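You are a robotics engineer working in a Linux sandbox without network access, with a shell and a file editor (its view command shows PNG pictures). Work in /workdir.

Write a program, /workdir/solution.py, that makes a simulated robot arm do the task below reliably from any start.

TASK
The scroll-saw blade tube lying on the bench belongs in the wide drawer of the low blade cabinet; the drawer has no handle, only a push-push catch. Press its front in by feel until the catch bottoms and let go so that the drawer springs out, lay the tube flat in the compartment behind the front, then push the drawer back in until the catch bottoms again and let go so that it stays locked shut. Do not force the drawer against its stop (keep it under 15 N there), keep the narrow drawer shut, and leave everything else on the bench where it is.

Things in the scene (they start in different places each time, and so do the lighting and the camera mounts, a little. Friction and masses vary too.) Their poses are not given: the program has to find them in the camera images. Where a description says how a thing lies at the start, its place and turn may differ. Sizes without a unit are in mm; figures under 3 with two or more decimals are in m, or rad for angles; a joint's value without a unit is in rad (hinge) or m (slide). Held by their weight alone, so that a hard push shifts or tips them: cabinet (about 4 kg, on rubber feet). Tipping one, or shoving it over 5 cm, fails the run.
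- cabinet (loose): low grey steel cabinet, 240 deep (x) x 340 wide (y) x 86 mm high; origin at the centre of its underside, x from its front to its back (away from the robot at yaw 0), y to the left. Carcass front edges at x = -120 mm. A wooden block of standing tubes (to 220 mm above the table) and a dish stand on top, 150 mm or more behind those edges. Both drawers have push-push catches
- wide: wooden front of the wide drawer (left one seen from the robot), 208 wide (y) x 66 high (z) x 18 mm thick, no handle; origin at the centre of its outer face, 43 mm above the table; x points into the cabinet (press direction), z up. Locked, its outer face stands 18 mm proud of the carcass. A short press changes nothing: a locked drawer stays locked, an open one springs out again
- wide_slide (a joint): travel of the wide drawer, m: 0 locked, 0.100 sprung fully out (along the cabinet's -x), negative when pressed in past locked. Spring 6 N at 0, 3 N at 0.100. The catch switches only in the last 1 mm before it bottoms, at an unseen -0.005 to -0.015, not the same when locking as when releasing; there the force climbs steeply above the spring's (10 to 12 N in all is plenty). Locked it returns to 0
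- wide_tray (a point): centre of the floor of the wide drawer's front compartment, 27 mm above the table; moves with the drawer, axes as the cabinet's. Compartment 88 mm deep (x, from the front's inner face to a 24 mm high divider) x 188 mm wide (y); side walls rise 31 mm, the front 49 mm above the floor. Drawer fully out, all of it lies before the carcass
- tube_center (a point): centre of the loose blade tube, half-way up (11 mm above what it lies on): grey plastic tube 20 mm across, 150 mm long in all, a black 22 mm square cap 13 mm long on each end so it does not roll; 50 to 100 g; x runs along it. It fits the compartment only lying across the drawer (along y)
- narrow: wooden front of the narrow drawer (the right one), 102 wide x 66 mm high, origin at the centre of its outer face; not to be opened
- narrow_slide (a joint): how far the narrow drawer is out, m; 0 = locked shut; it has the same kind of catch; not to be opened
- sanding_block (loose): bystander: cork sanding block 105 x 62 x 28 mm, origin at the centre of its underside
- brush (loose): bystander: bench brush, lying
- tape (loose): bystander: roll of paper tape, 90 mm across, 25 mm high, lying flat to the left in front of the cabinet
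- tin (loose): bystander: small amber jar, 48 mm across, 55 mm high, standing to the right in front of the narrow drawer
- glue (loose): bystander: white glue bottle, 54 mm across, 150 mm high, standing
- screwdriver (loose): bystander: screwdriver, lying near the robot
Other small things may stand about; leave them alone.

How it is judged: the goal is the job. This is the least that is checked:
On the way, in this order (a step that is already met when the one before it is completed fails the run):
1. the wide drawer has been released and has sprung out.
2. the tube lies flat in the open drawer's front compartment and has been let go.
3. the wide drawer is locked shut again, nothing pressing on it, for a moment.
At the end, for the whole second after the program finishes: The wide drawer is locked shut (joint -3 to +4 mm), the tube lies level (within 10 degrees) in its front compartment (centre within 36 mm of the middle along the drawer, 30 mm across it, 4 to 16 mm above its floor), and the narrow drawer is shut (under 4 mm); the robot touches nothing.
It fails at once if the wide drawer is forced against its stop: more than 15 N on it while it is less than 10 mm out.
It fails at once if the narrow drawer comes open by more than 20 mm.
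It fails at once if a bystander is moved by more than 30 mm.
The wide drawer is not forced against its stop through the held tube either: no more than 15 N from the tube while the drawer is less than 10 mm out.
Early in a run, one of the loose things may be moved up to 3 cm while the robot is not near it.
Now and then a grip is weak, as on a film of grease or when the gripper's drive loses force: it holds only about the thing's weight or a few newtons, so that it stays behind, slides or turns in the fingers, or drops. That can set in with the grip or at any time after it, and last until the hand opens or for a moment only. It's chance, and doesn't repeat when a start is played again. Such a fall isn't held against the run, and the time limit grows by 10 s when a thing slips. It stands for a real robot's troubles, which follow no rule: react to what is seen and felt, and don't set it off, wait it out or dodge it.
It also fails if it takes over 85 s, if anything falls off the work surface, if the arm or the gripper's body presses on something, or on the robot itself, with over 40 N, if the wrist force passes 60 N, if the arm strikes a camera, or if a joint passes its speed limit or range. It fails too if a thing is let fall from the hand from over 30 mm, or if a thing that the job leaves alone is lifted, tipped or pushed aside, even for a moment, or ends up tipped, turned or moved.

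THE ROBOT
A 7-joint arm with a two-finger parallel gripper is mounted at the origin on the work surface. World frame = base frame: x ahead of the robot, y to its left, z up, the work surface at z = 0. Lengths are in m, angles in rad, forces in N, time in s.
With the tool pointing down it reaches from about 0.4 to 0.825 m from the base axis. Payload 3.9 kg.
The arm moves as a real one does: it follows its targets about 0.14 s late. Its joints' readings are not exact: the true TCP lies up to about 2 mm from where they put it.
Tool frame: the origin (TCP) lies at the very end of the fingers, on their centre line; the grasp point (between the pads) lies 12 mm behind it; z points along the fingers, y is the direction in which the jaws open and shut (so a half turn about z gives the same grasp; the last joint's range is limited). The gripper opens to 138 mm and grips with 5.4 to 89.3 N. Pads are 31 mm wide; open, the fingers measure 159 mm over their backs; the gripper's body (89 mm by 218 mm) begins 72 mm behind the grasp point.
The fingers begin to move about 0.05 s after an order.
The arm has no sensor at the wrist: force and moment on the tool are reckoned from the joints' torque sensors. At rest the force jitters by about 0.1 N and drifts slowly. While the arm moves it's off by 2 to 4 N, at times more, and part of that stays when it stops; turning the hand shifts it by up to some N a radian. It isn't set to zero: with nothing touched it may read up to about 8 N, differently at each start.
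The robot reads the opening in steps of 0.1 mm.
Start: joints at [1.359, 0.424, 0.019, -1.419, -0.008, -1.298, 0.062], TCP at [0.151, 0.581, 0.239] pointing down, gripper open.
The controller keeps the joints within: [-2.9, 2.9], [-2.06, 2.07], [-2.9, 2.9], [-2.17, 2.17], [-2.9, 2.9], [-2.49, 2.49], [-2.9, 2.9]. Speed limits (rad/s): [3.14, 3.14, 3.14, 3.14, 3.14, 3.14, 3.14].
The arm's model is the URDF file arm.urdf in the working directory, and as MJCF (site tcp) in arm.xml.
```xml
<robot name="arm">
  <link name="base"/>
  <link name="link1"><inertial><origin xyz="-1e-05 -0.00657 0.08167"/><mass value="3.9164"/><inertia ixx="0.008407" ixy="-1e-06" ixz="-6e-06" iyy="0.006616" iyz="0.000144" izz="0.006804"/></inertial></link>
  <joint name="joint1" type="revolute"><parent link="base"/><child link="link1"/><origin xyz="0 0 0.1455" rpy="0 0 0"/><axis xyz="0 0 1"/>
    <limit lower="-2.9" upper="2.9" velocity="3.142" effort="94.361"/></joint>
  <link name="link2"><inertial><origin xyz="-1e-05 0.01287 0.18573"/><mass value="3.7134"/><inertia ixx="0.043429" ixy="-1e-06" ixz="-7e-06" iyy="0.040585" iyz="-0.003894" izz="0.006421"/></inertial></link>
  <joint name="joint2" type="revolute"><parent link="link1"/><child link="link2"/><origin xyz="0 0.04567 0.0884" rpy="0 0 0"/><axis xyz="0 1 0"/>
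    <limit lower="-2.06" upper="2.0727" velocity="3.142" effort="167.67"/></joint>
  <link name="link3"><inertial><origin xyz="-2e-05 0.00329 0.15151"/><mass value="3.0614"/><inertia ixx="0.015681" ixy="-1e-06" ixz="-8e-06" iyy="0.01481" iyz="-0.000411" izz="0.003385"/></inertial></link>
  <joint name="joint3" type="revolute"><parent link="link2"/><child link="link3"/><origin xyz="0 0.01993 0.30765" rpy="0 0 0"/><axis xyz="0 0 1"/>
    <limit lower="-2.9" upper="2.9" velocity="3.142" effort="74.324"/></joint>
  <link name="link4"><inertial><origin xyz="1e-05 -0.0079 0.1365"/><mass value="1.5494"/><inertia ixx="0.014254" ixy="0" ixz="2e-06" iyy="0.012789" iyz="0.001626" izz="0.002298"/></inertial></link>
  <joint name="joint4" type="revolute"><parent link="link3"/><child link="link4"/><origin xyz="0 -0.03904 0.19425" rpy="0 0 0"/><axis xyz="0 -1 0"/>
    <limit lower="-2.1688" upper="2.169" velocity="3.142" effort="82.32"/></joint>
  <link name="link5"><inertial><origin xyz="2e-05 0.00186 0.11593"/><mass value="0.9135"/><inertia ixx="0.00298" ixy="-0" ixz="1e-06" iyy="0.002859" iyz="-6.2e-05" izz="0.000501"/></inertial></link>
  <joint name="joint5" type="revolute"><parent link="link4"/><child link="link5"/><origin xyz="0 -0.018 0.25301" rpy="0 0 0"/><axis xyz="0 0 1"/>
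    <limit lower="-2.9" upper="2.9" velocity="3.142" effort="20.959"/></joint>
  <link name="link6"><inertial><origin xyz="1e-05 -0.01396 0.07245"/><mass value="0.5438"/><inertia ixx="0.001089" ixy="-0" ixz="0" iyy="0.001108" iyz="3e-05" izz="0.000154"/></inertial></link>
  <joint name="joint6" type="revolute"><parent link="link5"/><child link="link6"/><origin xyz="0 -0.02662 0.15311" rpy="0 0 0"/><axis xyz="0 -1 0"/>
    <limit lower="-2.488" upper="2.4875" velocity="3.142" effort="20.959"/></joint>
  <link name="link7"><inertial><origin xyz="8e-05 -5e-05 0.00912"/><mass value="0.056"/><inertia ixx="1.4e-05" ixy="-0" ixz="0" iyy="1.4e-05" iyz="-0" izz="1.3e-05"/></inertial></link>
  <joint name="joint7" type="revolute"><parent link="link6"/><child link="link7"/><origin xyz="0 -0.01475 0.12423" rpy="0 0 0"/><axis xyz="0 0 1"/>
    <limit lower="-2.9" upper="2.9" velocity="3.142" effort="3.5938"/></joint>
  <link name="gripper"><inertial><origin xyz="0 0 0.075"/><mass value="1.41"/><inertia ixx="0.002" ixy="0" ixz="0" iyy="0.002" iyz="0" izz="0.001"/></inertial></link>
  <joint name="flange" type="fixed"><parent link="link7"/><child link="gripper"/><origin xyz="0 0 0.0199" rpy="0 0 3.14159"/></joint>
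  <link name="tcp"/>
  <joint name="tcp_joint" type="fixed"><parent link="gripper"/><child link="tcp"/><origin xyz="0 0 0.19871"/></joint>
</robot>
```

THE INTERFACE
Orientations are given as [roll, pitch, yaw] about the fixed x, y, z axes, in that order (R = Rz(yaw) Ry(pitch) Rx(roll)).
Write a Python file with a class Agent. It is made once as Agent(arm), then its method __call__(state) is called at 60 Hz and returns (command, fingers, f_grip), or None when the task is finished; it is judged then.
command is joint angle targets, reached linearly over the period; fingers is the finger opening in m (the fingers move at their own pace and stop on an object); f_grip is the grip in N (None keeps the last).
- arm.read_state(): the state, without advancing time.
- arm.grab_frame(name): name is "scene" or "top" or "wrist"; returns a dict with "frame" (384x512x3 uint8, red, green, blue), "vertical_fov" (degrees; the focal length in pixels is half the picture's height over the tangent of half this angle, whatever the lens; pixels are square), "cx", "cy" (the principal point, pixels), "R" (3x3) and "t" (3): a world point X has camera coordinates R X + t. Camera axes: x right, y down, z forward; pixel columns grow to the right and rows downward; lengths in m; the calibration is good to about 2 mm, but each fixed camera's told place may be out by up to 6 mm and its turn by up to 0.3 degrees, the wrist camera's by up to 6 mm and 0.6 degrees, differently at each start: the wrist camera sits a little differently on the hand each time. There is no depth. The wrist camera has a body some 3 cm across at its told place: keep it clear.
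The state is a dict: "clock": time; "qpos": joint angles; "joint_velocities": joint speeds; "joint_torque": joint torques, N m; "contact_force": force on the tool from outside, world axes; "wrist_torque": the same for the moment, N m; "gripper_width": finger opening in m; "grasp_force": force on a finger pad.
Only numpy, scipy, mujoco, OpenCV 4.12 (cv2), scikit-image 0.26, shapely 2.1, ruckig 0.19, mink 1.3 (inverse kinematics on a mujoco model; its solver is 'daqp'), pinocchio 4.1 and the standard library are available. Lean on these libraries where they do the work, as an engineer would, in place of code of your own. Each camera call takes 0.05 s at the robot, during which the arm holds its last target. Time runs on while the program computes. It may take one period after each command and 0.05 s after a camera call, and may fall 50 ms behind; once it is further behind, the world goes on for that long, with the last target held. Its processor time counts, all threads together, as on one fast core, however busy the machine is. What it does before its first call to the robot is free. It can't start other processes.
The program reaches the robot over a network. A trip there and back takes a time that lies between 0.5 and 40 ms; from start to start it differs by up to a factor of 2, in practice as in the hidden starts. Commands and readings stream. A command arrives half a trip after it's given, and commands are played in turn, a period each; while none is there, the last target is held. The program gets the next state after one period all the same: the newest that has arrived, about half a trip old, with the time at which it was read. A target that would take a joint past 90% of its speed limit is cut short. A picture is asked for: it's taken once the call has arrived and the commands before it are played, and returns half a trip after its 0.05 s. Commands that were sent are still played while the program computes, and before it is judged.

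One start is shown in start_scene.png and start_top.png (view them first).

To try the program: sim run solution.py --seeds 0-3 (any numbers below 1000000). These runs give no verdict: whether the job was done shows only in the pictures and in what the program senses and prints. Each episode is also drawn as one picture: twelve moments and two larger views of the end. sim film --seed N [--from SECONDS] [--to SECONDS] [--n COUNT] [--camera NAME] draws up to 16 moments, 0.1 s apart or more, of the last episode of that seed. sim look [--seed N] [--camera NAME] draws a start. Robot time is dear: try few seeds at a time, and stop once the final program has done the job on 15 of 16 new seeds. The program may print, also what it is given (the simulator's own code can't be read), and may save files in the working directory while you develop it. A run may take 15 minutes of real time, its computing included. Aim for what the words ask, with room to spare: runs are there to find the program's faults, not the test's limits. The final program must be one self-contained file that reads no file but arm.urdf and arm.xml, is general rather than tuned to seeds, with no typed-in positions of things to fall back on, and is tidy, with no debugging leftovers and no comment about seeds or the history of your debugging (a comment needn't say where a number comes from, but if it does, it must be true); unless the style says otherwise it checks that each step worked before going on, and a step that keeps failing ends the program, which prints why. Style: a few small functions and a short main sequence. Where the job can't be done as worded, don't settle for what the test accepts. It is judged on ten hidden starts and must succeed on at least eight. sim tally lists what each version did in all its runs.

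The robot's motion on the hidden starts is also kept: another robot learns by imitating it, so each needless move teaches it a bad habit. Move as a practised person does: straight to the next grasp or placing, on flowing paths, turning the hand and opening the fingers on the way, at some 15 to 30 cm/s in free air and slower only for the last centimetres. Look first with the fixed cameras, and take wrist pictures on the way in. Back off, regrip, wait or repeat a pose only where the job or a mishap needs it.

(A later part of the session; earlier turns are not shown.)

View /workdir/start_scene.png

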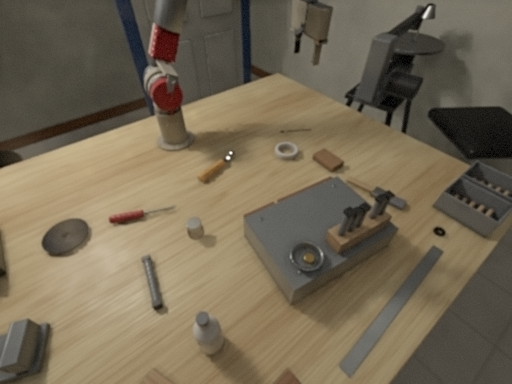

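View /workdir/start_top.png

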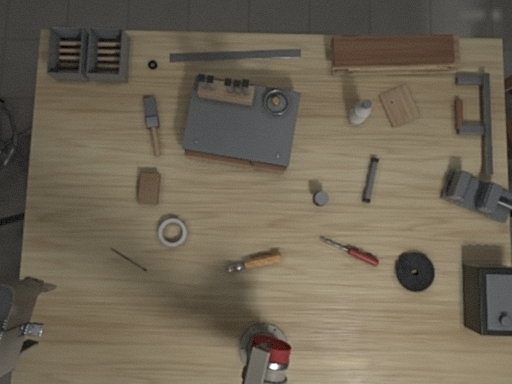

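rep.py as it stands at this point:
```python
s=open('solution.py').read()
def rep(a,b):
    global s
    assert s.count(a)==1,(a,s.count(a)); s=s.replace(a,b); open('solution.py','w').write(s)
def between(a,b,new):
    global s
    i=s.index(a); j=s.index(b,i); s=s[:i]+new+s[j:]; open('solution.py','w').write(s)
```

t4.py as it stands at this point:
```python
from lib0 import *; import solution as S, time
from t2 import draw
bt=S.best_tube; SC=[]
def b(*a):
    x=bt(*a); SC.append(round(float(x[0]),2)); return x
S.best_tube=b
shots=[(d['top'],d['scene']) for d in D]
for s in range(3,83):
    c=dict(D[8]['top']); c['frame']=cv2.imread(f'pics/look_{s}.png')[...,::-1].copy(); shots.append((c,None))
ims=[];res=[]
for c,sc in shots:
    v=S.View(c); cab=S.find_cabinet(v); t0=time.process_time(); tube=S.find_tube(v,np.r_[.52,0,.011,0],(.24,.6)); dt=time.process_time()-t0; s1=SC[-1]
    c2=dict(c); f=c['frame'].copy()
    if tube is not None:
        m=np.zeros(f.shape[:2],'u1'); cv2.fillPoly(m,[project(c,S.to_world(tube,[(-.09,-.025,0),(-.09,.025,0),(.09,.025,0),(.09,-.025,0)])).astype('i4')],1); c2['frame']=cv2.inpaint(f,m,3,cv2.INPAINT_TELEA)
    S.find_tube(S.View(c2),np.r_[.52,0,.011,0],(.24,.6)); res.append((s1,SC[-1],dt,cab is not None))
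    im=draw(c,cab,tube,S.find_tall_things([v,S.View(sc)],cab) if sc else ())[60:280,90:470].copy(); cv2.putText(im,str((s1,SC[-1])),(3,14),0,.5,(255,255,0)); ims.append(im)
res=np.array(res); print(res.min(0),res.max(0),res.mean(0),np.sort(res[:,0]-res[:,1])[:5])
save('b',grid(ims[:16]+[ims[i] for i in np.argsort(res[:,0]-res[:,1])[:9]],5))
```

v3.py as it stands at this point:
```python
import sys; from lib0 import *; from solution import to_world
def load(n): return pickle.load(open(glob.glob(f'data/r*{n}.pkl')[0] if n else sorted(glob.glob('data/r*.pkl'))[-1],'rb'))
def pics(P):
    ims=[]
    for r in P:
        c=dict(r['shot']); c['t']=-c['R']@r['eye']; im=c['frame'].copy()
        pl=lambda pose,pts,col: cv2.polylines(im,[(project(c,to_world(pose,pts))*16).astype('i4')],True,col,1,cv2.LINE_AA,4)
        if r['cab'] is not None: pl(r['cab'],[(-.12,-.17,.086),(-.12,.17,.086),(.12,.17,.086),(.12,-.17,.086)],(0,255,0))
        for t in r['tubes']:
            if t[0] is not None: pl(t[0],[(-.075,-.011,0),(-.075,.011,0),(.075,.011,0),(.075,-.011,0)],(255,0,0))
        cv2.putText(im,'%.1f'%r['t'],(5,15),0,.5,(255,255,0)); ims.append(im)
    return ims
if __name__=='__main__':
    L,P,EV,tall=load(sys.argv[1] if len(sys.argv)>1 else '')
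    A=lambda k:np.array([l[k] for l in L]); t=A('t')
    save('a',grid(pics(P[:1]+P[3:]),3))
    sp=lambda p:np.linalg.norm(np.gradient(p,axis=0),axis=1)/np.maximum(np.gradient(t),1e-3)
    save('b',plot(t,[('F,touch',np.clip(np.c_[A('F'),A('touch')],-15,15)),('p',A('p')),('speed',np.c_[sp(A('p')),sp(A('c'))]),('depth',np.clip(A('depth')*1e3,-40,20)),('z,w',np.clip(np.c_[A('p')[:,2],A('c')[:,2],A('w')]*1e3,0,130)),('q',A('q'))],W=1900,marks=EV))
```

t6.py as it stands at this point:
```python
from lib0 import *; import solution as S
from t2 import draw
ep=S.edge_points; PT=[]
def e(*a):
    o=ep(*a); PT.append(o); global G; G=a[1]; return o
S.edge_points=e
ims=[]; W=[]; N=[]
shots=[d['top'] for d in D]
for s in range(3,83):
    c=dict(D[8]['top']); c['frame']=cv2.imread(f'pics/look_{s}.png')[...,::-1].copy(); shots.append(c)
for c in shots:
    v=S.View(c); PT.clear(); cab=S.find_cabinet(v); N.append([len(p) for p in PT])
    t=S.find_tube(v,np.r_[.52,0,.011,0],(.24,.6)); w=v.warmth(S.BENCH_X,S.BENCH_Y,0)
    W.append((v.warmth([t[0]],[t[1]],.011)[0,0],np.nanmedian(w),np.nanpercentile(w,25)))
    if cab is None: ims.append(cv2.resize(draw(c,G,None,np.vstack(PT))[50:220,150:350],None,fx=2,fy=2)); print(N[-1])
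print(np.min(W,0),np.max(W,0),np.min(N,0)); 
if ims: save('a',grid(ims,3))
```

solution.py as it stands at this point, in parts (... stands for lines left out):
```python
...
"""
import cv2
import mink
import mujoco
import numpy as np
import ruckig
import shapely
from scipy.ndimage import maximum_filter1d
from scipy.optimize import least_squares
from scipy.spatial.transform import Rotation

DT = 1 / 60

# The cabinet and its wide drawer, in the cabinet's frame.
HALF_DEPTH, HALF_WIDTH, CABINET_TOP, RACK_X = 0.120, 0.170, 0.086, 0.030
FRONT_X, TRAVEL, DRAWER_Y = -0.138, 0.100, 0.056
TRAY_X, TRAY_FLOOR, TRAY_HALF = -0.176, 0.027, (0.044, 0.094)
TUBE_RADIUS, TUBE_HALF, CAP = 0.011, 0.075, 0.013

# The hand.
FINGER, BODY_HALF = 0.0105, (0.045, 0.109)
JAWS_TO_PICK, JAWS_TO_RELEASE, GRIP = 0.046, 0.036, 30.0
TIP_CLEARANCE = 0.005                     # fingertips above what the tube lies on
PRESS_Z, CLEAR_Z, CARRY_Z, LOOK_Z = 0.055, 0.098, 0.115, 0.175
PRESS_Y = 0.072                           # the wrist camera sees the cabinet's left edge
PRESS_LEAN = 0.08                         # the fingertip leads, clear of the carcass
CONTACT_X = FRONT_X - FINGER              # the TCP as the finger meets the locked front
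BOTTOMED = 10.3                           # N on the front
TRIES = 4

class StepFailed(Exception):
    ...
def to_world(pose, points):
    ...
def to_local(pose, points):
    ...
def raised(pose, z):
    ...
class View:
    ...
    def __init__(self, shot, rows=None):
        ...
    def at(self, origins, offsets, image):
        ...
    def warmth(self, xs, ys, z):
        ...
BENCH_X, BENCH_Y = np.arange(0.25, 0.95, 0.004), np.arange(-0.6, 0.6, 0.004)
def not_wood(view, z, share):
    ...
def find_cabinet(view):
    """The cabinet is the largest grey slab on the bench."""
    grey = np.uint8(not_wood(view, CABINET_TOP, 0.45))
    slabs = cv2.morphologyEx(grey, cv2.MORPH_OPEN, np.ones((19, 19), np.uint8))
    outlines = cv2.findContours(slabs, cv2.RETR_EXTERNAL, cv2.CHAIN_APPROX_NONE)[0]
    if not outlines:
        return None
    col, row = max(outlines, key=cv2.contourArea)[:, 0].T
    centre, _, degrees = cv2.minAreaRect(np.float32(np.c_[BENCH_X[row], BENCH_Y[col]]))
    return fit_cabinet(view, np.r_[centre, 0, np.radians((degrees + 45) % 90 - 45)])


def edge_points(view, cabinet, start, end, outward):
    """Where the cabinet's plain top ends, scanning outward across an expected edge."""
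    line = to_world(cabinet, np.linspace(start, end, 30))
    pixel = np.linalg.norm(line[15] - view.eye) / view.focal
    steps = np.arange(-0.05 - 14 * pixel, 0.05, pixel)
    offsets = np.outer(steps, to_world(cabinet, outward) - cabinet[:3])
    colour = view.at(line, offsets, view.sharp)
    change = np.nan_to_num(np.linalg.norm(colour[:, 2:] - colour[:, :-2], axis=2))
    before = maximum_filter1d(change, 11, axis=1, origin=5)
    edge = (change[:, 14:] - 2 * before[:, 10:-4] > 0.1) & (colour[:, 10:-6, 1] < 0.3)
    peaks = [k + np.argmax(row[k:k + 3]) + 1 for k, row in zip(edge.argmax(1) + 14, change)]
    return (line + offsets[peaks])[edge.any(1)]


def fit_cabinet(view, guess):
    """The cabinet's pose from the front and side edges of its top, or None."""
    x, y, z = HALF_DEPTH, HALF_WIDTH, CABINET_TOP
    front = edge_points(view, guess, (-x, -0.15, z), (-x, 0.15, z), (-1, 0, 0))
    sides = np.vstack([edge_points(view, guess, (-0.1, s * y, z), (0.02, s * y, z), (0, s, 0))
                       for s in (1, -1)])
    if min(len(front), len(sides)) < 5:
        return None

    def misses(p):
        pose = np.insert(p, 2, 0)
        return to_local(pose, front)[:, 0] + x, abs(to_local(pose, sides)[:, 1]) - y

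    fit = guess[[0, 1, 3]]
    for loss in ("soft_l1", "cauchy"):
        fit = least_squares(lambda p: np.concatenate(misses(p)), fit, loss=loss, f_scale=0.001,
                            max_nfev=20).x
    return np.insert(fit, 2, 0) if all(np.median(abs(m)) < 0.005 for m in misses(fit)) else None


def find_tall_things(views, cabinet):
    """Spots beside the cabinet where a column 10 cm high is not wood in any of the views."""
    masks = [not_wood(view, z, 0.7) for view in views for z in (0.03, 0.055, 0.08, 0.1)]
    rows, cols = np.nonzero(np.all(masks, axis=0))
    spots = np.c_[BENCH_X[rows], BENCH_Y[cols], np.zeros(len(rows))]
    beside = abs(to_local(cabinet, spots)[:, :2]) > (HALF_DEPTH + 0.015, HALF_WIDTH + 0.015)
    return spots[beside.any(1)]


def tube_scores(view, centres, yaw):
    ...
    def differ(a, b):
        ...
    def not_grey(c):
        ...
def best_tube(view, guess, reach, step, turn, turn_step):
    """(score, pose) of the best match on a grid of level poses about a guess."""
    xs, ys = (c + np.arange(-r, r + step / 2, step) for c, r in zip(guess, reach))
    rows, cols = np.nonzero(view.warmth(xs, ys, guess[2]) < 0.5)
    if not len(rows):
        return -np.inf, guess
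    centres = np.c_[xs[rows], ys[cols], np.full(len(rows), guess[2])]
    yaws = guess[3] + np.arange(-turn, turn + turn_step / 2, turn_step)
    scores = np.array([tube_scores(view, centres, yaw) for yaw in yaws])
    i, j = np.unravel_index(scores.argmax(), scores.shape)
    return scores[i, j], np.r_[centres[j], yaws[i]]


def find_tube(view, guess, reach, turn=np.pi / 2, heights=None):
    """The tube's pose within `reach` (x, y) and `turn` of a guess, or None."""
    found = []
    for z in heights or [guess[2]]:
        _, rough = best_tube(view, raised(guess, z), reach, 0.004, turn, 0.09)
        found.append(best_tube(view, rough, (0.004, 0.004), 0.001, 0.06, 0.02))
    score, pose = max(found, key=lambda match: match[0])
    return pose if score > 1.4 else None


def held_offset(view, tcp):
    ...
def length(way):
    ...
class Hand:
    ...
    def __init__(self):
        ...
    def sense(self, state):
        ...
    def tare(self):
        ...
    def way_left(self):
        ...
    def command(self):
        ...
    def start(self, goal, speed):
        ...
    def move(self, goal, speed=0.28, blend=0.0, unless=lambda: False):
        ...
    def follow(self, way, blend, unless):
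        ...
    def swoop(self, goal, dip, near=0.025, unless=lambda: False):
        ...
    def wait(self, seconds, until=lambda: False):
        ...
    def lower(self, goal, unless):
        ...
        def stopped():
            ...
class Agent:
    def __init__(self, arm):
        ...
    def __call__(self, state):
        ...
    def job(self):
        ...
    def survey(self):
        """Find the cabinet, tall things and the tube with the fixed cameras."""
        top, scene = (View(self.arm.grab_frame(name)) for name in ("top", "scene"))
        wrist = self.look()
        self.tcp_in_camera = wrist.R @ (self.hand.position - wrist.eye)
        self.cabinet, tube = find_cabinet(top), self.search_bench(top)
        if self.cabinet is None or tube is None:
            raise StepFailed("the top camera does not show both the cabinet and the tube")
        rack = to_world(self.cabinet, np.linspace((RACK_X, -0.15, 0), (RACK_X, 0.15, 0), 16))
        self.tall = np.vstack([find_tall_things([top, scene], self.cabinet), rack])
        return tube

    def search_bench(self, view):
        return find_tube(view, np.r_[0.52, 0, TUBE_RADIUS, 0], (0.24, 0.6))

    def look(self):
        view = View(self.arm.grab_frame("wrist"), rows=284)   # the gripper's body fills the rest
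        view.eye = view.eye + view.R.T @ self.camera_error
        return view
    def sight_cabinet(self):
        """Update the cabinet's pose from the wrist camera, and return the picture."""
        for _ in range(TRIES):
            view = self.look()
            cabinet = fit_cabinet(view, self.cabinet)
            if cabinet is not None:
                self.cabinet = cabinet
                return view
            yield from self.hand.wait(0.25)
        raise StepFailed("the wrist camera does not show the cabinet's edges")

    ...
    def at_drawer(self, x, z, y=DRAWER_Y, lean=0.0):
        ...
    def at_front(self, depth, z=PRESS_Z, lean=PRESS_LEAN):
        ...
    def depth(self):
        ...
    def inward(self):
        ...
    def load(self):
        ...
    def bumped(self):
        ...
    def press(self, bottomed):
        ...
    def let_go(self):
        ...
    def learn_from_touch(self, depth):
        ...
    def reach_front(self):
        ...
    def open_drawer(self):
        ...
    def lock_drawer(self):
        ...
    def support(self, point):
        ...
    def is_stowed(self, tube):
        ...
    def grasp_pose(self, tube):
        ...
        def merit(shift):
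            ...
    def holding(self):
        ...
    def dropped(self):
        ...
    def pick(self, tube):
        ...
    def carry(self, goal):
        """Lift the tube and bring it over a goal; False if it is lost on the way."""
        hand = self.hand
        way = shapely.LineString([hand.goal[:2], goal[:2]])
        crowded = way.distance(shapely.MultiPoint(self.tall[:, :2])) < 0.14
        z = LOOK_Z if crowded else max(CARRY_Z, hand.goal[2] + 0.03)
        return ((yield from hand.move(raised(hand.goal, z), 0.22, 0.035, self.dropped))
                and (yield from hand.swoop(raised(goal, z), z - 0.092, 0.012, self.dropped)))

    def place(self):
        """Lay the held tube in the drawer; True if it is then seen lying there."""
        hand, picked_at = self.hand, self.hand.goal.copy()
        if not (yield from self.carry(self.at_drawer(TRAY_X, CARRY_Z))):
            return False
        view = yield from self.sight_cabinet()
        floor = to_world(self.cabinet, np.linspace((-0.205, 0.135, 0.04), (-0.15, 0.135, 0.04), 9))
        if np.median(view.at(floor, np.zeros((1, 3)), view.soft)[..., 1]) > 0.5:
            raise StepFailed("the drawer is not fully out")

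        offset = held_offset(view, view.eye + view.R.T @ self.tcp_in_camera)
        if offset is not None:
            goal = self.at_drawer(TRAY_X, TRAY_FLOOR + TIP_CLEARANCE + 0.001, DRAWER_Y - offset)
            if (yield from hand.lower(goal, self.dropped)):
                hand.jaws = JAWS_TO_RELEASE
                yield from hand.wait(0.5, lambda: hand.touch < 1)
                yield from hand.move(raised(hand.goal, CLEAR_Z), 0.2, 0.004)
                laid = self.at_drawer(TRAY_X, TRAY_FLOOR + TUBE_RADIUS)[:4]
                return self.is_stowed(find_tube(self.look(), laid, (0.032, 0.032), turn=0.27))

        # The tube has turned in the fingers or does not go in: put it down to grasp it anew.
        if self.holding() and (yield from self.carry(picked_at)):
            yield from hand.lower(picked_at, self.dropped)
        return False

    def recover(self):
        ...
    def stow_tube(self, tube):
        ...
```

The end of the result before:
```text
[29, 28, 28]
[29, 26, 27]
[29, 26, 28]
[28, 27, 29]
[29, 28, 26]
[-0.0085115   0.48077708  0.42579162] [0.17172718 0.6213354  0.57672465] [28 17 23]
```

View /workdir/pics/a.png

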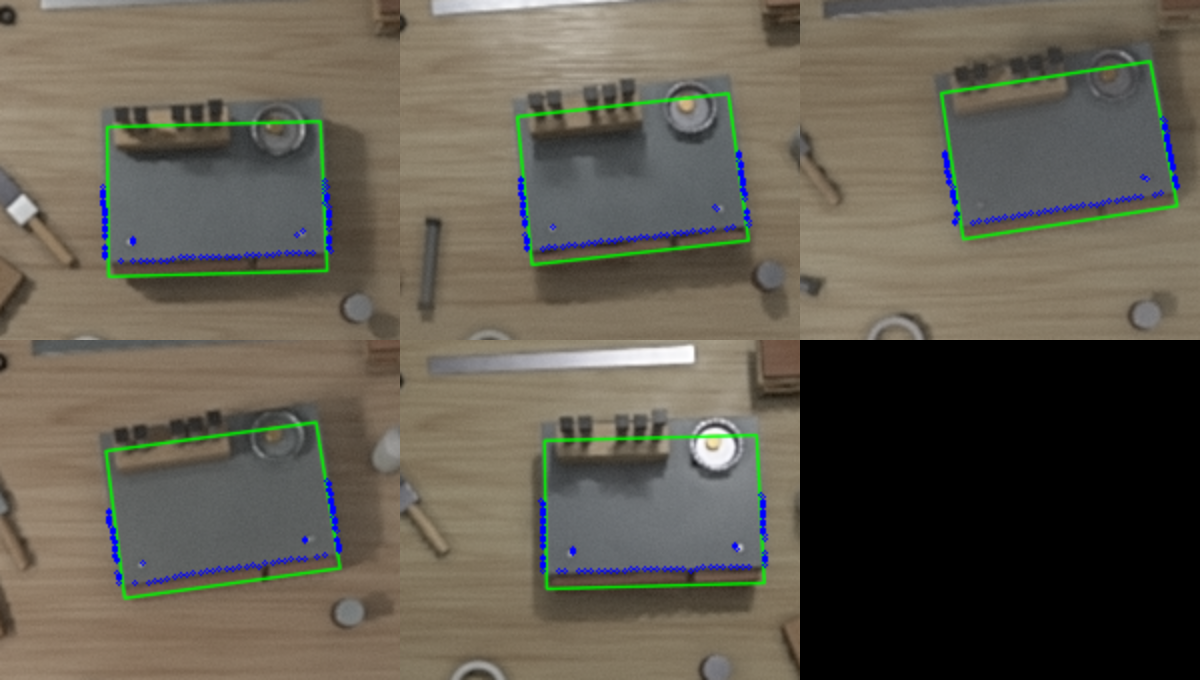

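```bash
cd /workdir; python - <<'E'
from rep import *
rep('''    slabs = cv2.morphologyEx(grey,''','''    grey = cv2.morphologyEx(grey, cv2.MORPH_CLOSE, np.ones((3, 3), np.uint8))
    slabs = cv2.morphologyEx(grey,''')
rep('''    slabs = cv2.morphologyEx(grey, cv2.MORPH_OPEN, np.ones((19, 19), np.uint8))
''','''    slabs = cv2.morphologyEx(ndimage.binary_fill_holes(grey).astype(np.uint8), cv2.MORPH_OPEN,
                             np.ones((17, 17), np.uint8))
''')
rep('''    grey = np.uint8(not_wood(view, CABINET_TOP, 0.45))
    grey = cv2.morphologyEx(grey, cv2.MORPH_CLOSE, np.ones((3, 3), np.uint8))
    slabs = cv2.morphologyEx(ndimage.binary_fill_holes(grey).astype(np.uint8), cv2.MORPH_OPEN,
                             np.ones((17, 17), np.uint8))
''','''    grey = np.uint8(binary_fill_holes(not_wood(view, CABINET_TOP, 0.45)))
    slabs = cv2.morphologyEx(grey, cv2.MORPH_OPEN, np.ones((17, 17), np.uint8))
''')
rep("import maximum_filter1d","import binary_fill_holes, maximum_filter1d")
between("    fit = guess[[0, 1, 3]]","def find_tall",'''    fit, pixel = guess[[0, 1, 3]], view.eye[2] / view.focal
    for loss in ("soft_l1", "cauchy"):
        fit = least_squares(lambda p: np.concatenate(misses(p)), fit, loss=loss,
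                            f_scale=1.5 * pixel, max_nfev=25).x
    return np.insert(fit, 2, 0) if all(np.median(abs(m)) < 3 * pixel for m in misses(fit)) else None


''')
rep("guess[2]) < 0.5)","guess[2]) < GREY)"); rep("[..., 1] > 0.5:","[..., 1] > GREY:") if "[..., 1] > 0.5:" in s else rep("[..., 1]) > 0.5:","[..., 1]) > GREY:")
rep("colour[:, 10:-6, 1] < 0.3","colour[:, 10:-6, 1] < GREY")
rep("TRIES = 4\n","TRIES = 4\n\nGREY = 0.3                                # warmth between that of grey things and of wood\n")
rep("heights=None):","heights=None, least=1.7):"); rep("score > 1.4","score > least")
rep('''self.search_bench(top)''','''self.search_bench(top, least=1.1)''')
rep('''    def search_bench(self, view):
        return find_tube(view, np.r_[0.52, 0, TUBE_RADIUS, 0], (0.24, 0.6))''','''    def search_bench(self, view, least=1.6):
        return find_tube(view, np.r_[0.52, 0, TUBE_RADIUS, 0], (0.24, 0.6), least=least)''')
E
sed -i 's/(.24,.6))/(.24,.6),least=0)/g' t4.py t6.py
echo "    " >/dev/null; sed -i 's/    if cab is None: ims/    OFF.append(abs(cab-G) if cab is not None else [9]*4)\n    if cab is None: ims/; s/^ims=\[\];/OFF=[]; ims=[];/' t6.py; echo "print(np.max(OFF,0))" >> t6.py
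python t6.py;  OMP_NUM_THREADS=1 python t4.py; cat solution.py devtail.py > dev.py; sim run dev.py --seeds 6-9
```

```text
[-0.0085115   0.48077708  0.42579162] [0.17172718 0.6213354  0.57672465] [28 18 26]
[0.01610299 0.00350383 0.         0.15687582]
[1.41       0.69       0.07871557 1.        ] [2.63       1.49       0.16372021 1.        ] [2.26729167 1.01354167 0.1324738  1.        ] [0.42 0.53 0.56 0.58 0.68]
seed 6: ran (21.7 s, 0.1 s of it while the program computed)
  peaks (forces smoothed over 0.04 s; joint_speed as a share of its limit): {'wrist_N': 12.08, 'joint_speed': 0.26}
  printed:
    0.00 cab [ 0.6316 -0.0286  0.     -0.0364]
    0.00 tube [ 0.513  -0.251   0.011   0.0892] [2.13]
    2.84 cab [ 0.6322 -0.0316  0.     -0.0521]
    6.03 press> -0.0008
    6.03 cab [ 0.6329 -0.0311  0.     -0.056 ]
    6.86 let_go> True
    8.79 tube [ 0.493  -0.258   0.011   0.0892] [2.96]
    12.48 cab [ 0.6315 -0.0311  0.     -0.0564]
    12.48 held 0.0
    14.29 tube [0.459  0.0357 0.038  1.5544] [2.89]
    18.91 press> -0.0277
    19.71 let_go> False
    peak touch 10.8  peak total 12.4  peak fz 6.9
    log 1799222156596681353
seed 7: ran (20.22 s, 0.11 s of it while the program computed)
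  peaks (forces smoothed over 0.04 s; joint_speed as a share of its limit): {'wrist_N': 11.58, 'joint_speed': 0.35}
  printed:
    0.00 cab [ 0.6463  0.0975  0.     -0.0814]
    0.00 tube [0.437  0.507  0.011  0.7292] [2.59]
    2.48 cab [ 0.6415  0.0953  0.     -0.0925]
    5.64 press> 0.0239
    5.64 cab [ 0.6641  0.1035  0.     -0.1065]
    6.38 let_go> True
    8.35 tube [0.435  0.506  0.011  0.7292] [3.11]
    12.14 cab [ 0.6676  0.1039  0.     -0.0942]
    12.14 held 0.001
    13.96 tube [0.4987 0.1762 0.038  1.4566] [2.82]
    17.57 press> -0.0194
    18.23 let_go> False
    peak touch 10.9  peak total 11.7  peak fz 6.7
    log 1799222154711982964
seed 8: ran (21.5 s, 0.1 s of it while the program computed)
  peaks (forces smoothed over 0.04 s; joint_speed as a share of its limit): {'wrist_N': 11.51, 'joint_speed': 0.24}
  printed:
    0.00 cab [0.6989 0.0947 0.     0.0829]
    0.00 tube [ 0.598  -0.264   0.011   0.6292] [2.41]
    2.65 cab [0.6953 0.0925 0.     0.0706]
    5.53 press> 0.0028
    5.53 cab [0.6964 0.0942 0.     0.0715]
    6.28 let_go> True
    8.68 tube [ 0.614  -0.255   0.011   0.5892] [2.9]
    13.07 cab [0.6982 0.0953 0.     0.0772]
    13.07 held -0.002
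    14.90 tube [0.5174 0.1386 0.038  1.628 ] [2.86]
    18.79 press> -0.0193
    19.51 let_go> False
    peak touch 10.6  peak total 11.6  peak fz 7.2
    log 1799222158616596507
seed 9: ran (22.03 s, 0.1 s of it while the program computed)
  peaks (forces smoothed over 0.04 s; joint_speed as a share of its limit): {'wrist_N': 11.46, 'joint_speed': 0.29}
  printed:
    0.00 cab [0.6599 0.1338 0.     0.0797]
    0.00 tube [ 0.506  -0.269   0.011  -0.6708] [2.41]
    2.46 cab [0.6527 0.1289 0.     0.0676]
    5.51 press> -0.0015
    5.51 cab [0.6539 0.1295 0.     0.0697]
    6.33 let_go> True
    8.81 tube [ 0.486  -0.253   0.011  -0.6708] [2.44]
    13.10 cab None
    13.41 cab [0.6523 0.1296 0.     0.0723]
    13.41 held 0.0
    15.22 tube [0.4727 0.1698 0.038  1.6631] [2.41]
    19.29 press> -0.0192
    20.04 let_go> False
    peak touch 10.9  peak total 11.4  peak fz 8.8
    log 1799222160476482458
seed 6 drawn, picture: /workdir/pics/film_28_6.png
seed 7 drawn, picture: /workdir/pics/film_28_7.png
seed 8 drawn, picture: /workdir/pics/film_28_8.png
seed 9 drawn, picture: /workdir/pics/film_28_9.png
4 run
```

```bash
cd /workdir; python - <<'E'
from rep import *
between("    centre, _, degrees","def edge_points",'''    outline = BENCH_X[row] + 1j * BENCH_Y[col]
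    yaw = np.angle(np.sum((outline - np.roll(outline, 12)) ** 4)) / 4    # its sides' direction
    square = outline * np.exp(-1j * yaw)
    centre = np.exp(1j * yaw) * complex(square.real.min() + HALF_DEPTH,
                                        (square.imag.min() + square.imag.max()) / 2)
    return fit_cabinet(view, np.r_[centre.real, centre.imag, 0, yaw])


''')
rep("            yield from self.hand.wait(0.25)\n","            yield from self.hand.move(raised(self.hand.goal, self.hand.goal[2] + 0.03))\n")
rep("0.098, 0.115, 0.175","0.098, 0.125, 0.175")
rep("z - 0.092, 0.012","z - 0.105, 0.012")
rep("self.at_drawer(TRAY_X, CARRY_Z)","self.at_drawer(TRAY_X, CARRY_Z, PRESS_Y)")
s=open('solution.py').read().replace('PRESS_Y','VIEW_Y').replace("VIEW_Y = 0.072                           # the wrist","VIEW_Y = 0.072                            # from here the wrist"); open('solution.py','w').write(s)
E
python t6.py
cat > inj.py <<'E'
N=[0]
def inject(s,r):
    h=s.hand
    if s.tag in('carry',) or N[0]:
        x,y,z=to_local(s.cabinet,h.position); z=h.position[2]
        if N[0]==0 and (COND): N[0]=1; ev('INJECT',h.position)
        if 0<N[0]<12:
            N[0]+=1; return r[0],.026,r[2]
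    return r
E
mk(){ (cat solution.py devtail.py; sed "s/COND/$2/" inj.py) > $1; }
mk devA.py "z>.007"; mk devB.py "z>.1 and abs(y-.056)<.25"; mk devC.py "z>.1 and abs(y-.056)<.125"; mk devD.py "z>.1 and abs(y-.056)<.07"
sim run devA.py --seeds 10 > A.txt; sim run devB.py --seeds 11 >B.txt; sim run devC.py --seeds 12-13 >C.txt; sim run devD.py --seeds 14-15 >D.txt; cat A.txt B.txt C.txt D.txt
```

```text
[-0.0085115   0.48077708  0.42579162] [0.17172718 0.6213354  0.57672465] [29 20 26]
[0.0052941  0.00455639 0.         0.04884187]
seed 10: ran (24.76 s, 0.11 s of it while the program computed)
  peaks (forces smoothed over 0.04 s; joint_speed as a share of its limit): {'wrist_N': 11.3, 'joint_speed': 0.27}
  printed:
    0.00 cab [ 0.7472  0.007   0.     -0.1046]
    0.00 tube [0.544  0.401  0.011  1.3792] [2.16]
    2.89 cab [ 7.379e-01  5.000e-04  0.000e+00 -1.149e-01]
    5.77 press> -0.0075
    5.77 cab [ 0.7275  0.0094  0.     -0.1203]
    6.56 let_go> True
    8.46 tube [0.541  0.397  0.011  1.3592] [2.98]
    10.41 INJECT [0.5382 0.3947 0.0071]
    10.72 carry> False
    10.72 place> False
    11.72 tube [0.531  0.3899 0.011  1.3884] [2.95, 2.22, 1.57, 1.48, 1.76, 1.53, 1.1]
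    11.72 tube [0.531  0.3899 0.011  1.3884] [2.92]
    15.51 cab [ 0.7298  0.0101  0.     -0.1166]
    15.51 held -0.002
    17.40 tube [0.5595 0.0882 0.038  1.4542] [2.86]
    21.95 press> -0.0191
    22.77 let_go> False
    peak touch 10.7  peak total 11.5  peak fz 6.2
    log 1799222229018787453
seed 10 drawn, picture: /workdir/pics/film_29_10.png
1 run
seed 11: ran (33.88 s, 1.7 s of it while the program computed)
  peaks (forces smoothed over 0.04 s; joint_speed as a share of its limit): {'wrist_N': 31.33, 'joint_speed': 0.29}
  printed:
    0.00 cab [ 0.6758 -0.0656  0.     -0.1394]
    0.00 tube [ 0.347  -0.372   0.011   1.1292] [2.53]
    2.97 cab [ 0.6808 -0.0758  0.     -0.1489]
    6.27 press> -0.0015
    6.27 cab [ 0.6814 -0.074   0.     -0.1534]
    7.09 let_go> True
    9.47 tube [ 0.358  -0.396   0.011   1.1292] [2.89]
    12.78 INJECT [ 0.4235 -0.2278  0.1271]
    13.10 carry> False
    13.10 place> False
    13.98 tube [ 0.5534 -0.0281  0.097   1.4171] [2.2, 2.21, 2.51, 2.56, 2.25, 2.62, 2.64]
    15.24 tube [ 0.5614 -0.0171  0.097   1.4171] [2.05]
    16.82 pick> False
    17.88 tube [ 0.5594 -0.1561  0.025   1.6963] [1.99, 2.02, 1.95, 2.01, 2.01, 2.0, 1.94]
    19.48 tube None [1.37]
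    19.48 pick> False
    20.41 tube [ 0.4364 -0.1801  0.011   1.2555] [2.53, 2.36, 2.03, 1.61, 1.75, 1.66, 1.93]
    21.91 tube [ 0.4334 -0.1821  0.011   1.2355] [2.82]
    25.37 cab [ 0.6796 -0.0727  0.     -0.1516]
    25.37 held -0.004
    27.27 tube [0.513  0.0082 0.038  1.4192] [2.85]
    31.18 press> -0.0194
    31.89 let_go> False
    peak touch 10.6  peak total 12.3  peak fz 5.7
    log 1799222275338097213
seed 11 drawn, picture: /workdir/pics/film_30_11.png
1 run
seed 12: ran (24.86 s, 0.5 s of it while the program computed)
  peaks (forces smoothed over 0.04 s; joint_speed as a share of its limit): {'wrist_N': 11.12, 'joint_speed': 0.54}
  printed:
    0.00 cab [ 0.7129  0.1432  0.     -0.1003]
    0.00 tube [0.454  0.358  0.011  0.8792] [2.31]
    2.48 cab [ 0.7106  0.1369  0.     -0.1105]
    5.24 press> 0.0014
    5.24 cab [ 0.7118  0.1379  0.     -0.1155]
    5.99 let_go> True
    7.39 tube [0.472  0.364  0.011  0.8792] [2.93]
    10.05 INJECT [0.4794 0.3468 0.12  ]
    10.37 carry> False
    10.37 place> False
    11.27 tube [0.4895 0.3694 0.011  0.674 ] [2.95, 2.71, 2.71, 2.78, 2.75, 2.63, 2.68]
    12.59 tube [0.4895 0.3674 0.011  0.674 ] [2.92]
    15.80 cab [ 0.7118  0.1374  0.     -0.1112]
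    15.80 held 0.002
    17.71 tube [0.5421 0.2135 0.038  1.4796] [2.68]
    22.08 press> -0.0197
    22.87 let_go> False
    peak touch 10.7  peak total 11.5  peak fz 6.7
    log 1799222309913245773
seed 13: ran (26.8 s, 0.51 s of it while the program computed)
  peaks (forces smoothed over 0.04 s; joint_speed as a share of its limit): {'wrist_N': 11.16, 'joint_speed': 0.42}
  printed:
    0.00 cab [ 7.578e-01 -1.000e-04  0.000e+00 -7.130e-02]
    0.00 tube [0.543  0.435  0.011  0.3692] [1.82]
    2.93 cab [ 0.7493 -0.0074  0.     -0.0856]
    6.25 press> 0.0129
    6.25 cab [ 0.7639 -0.028   0.     -0.0866]
    7.04 let_go> True
    9.26 tube [0.534  0.428  0.011  0.3692] [2.9]
    12.85 INJECT [0.5783 0.1681 0.1272]
    13.17 carry> False
    13.17 place> False
    14.12 tube [0.5881 0.1051 0.038  1.2896] [2.75, 3.09, 3.11, 2.88, 2.32, 1.73, 1.89]
    15.14 tube [0.5871 0.1021 0.038  1.2896] [3.08]
    17.80 cab [ 0.7613 -0.0273  0.     -0.084 ]
    17.80 held -0.006
    19.69 tube [0.5906 0.0542 0.038  1.4468] [2.64]
    24.02 press> -0.0196
    24.81 let_go> False
    peak touch 10.7  peak total 11.9  peak fz 7.6
    log 1799222314056776277
seed 12 drawn, picture: /workdir/pics/film_32_12.png
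seed 13 drawn, picture: /workdir/pics/film_32_13.png
2 run
seed 14: ran (22.92 s, 0.58 s of it while the program computed)
  peaks (forces smoothed over 0.04 s; joint_speed as a share of its limit): {'wrist_N': 11.95, 'joint_speed': 0.25}
  printed:
    0.00 cab [0.6712 0.1189 0.     0.1133]
    0.00 tube [ 0.577  -0.423   0.011   1.4192] [2.27]
    2.54 cab [0.6721 0.1066 0.     0.094 ]
    5.32 press> -0.0141
    5.32 cab [0.6592 0.1119 0.     0.0979]
    6.13 let_go> True
    9.12 tube [ 0.574  -0.428   0.011   1.4192] [2.77]
    13.82 INJECT [0.4918 0.0816 0.1793]
    14.14 carry> False
    14.14 place> False
    14.93 tube [0.4746 0.136  0.038  1.717 ] [2.9, 3.26, 3.27, 3.17, 2.55, 2.42, 2.46]
    20.11 press> -0.0194
    20.93 let_go> False
    peak touch 10.8  peak total 12.0  peak fz 5.8
    log 1799222346469704830
seed 15: ran (22.14 s, 0.56 s of it while the program computed)
  peaks (forces smoothed over 0.04 s; joint_speed as a share of its limit): {'wrist_N': 11.41, 'joint_speed': 0.23}
  printed:
    0.00 cab [ 0.6481  0.1145  0.     -0.1352]
    0.00 tube [ 0.505  -0.425   0.011  -1.0508] [1.68]
    2.41 cab [ 0.6409  0.1058  0.     -0.1499]
    5.17 press> 0.0041
    5.17 cab [ 0.6413  0.1094  0.     -0.1475]
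    5.91 let_go> True
    8.99 tube [ 0.491  -0.451   0.011  -1.1108] [2.43]
    13.93 INJECT [0.4814 0.1205 0.1791]
    14.25 carry> False
    14.25 place> False
    15.03 tube [0.486  0.1739 0.038  1.4149] [2.9, 2.91, 3.04, 2.78, 2.62, 2.28, 2.37]
    19.45 press> -0.0191
    20.15 let_go> False
    peak touch 10.9  peak total 13.1  peak fz 6.8
    log 1799222345874337914
seed 14 drawn, picture: /workdir/pics/film_34_14.png
seed 15 drawn, picture: /workdir/pics/film_34_15.png
2 run
```

```bash
cd /workdir; python - <<'E'
from v3 import *
o=[]
for n,k in (('75338097213',(6,13)),('14056776277',(6,10)),('46469704830',(6,9)),('45874337914',(6,9)),('09913245773',(6,7))):
    L,P,EV,_=load(n); o+=pics(P[k[0]:k[1]])
save('d',grid(o,4))
E
python v3.py 75338097213
```

View /workdir/pics/d.png

View /workdir/pics/b.png

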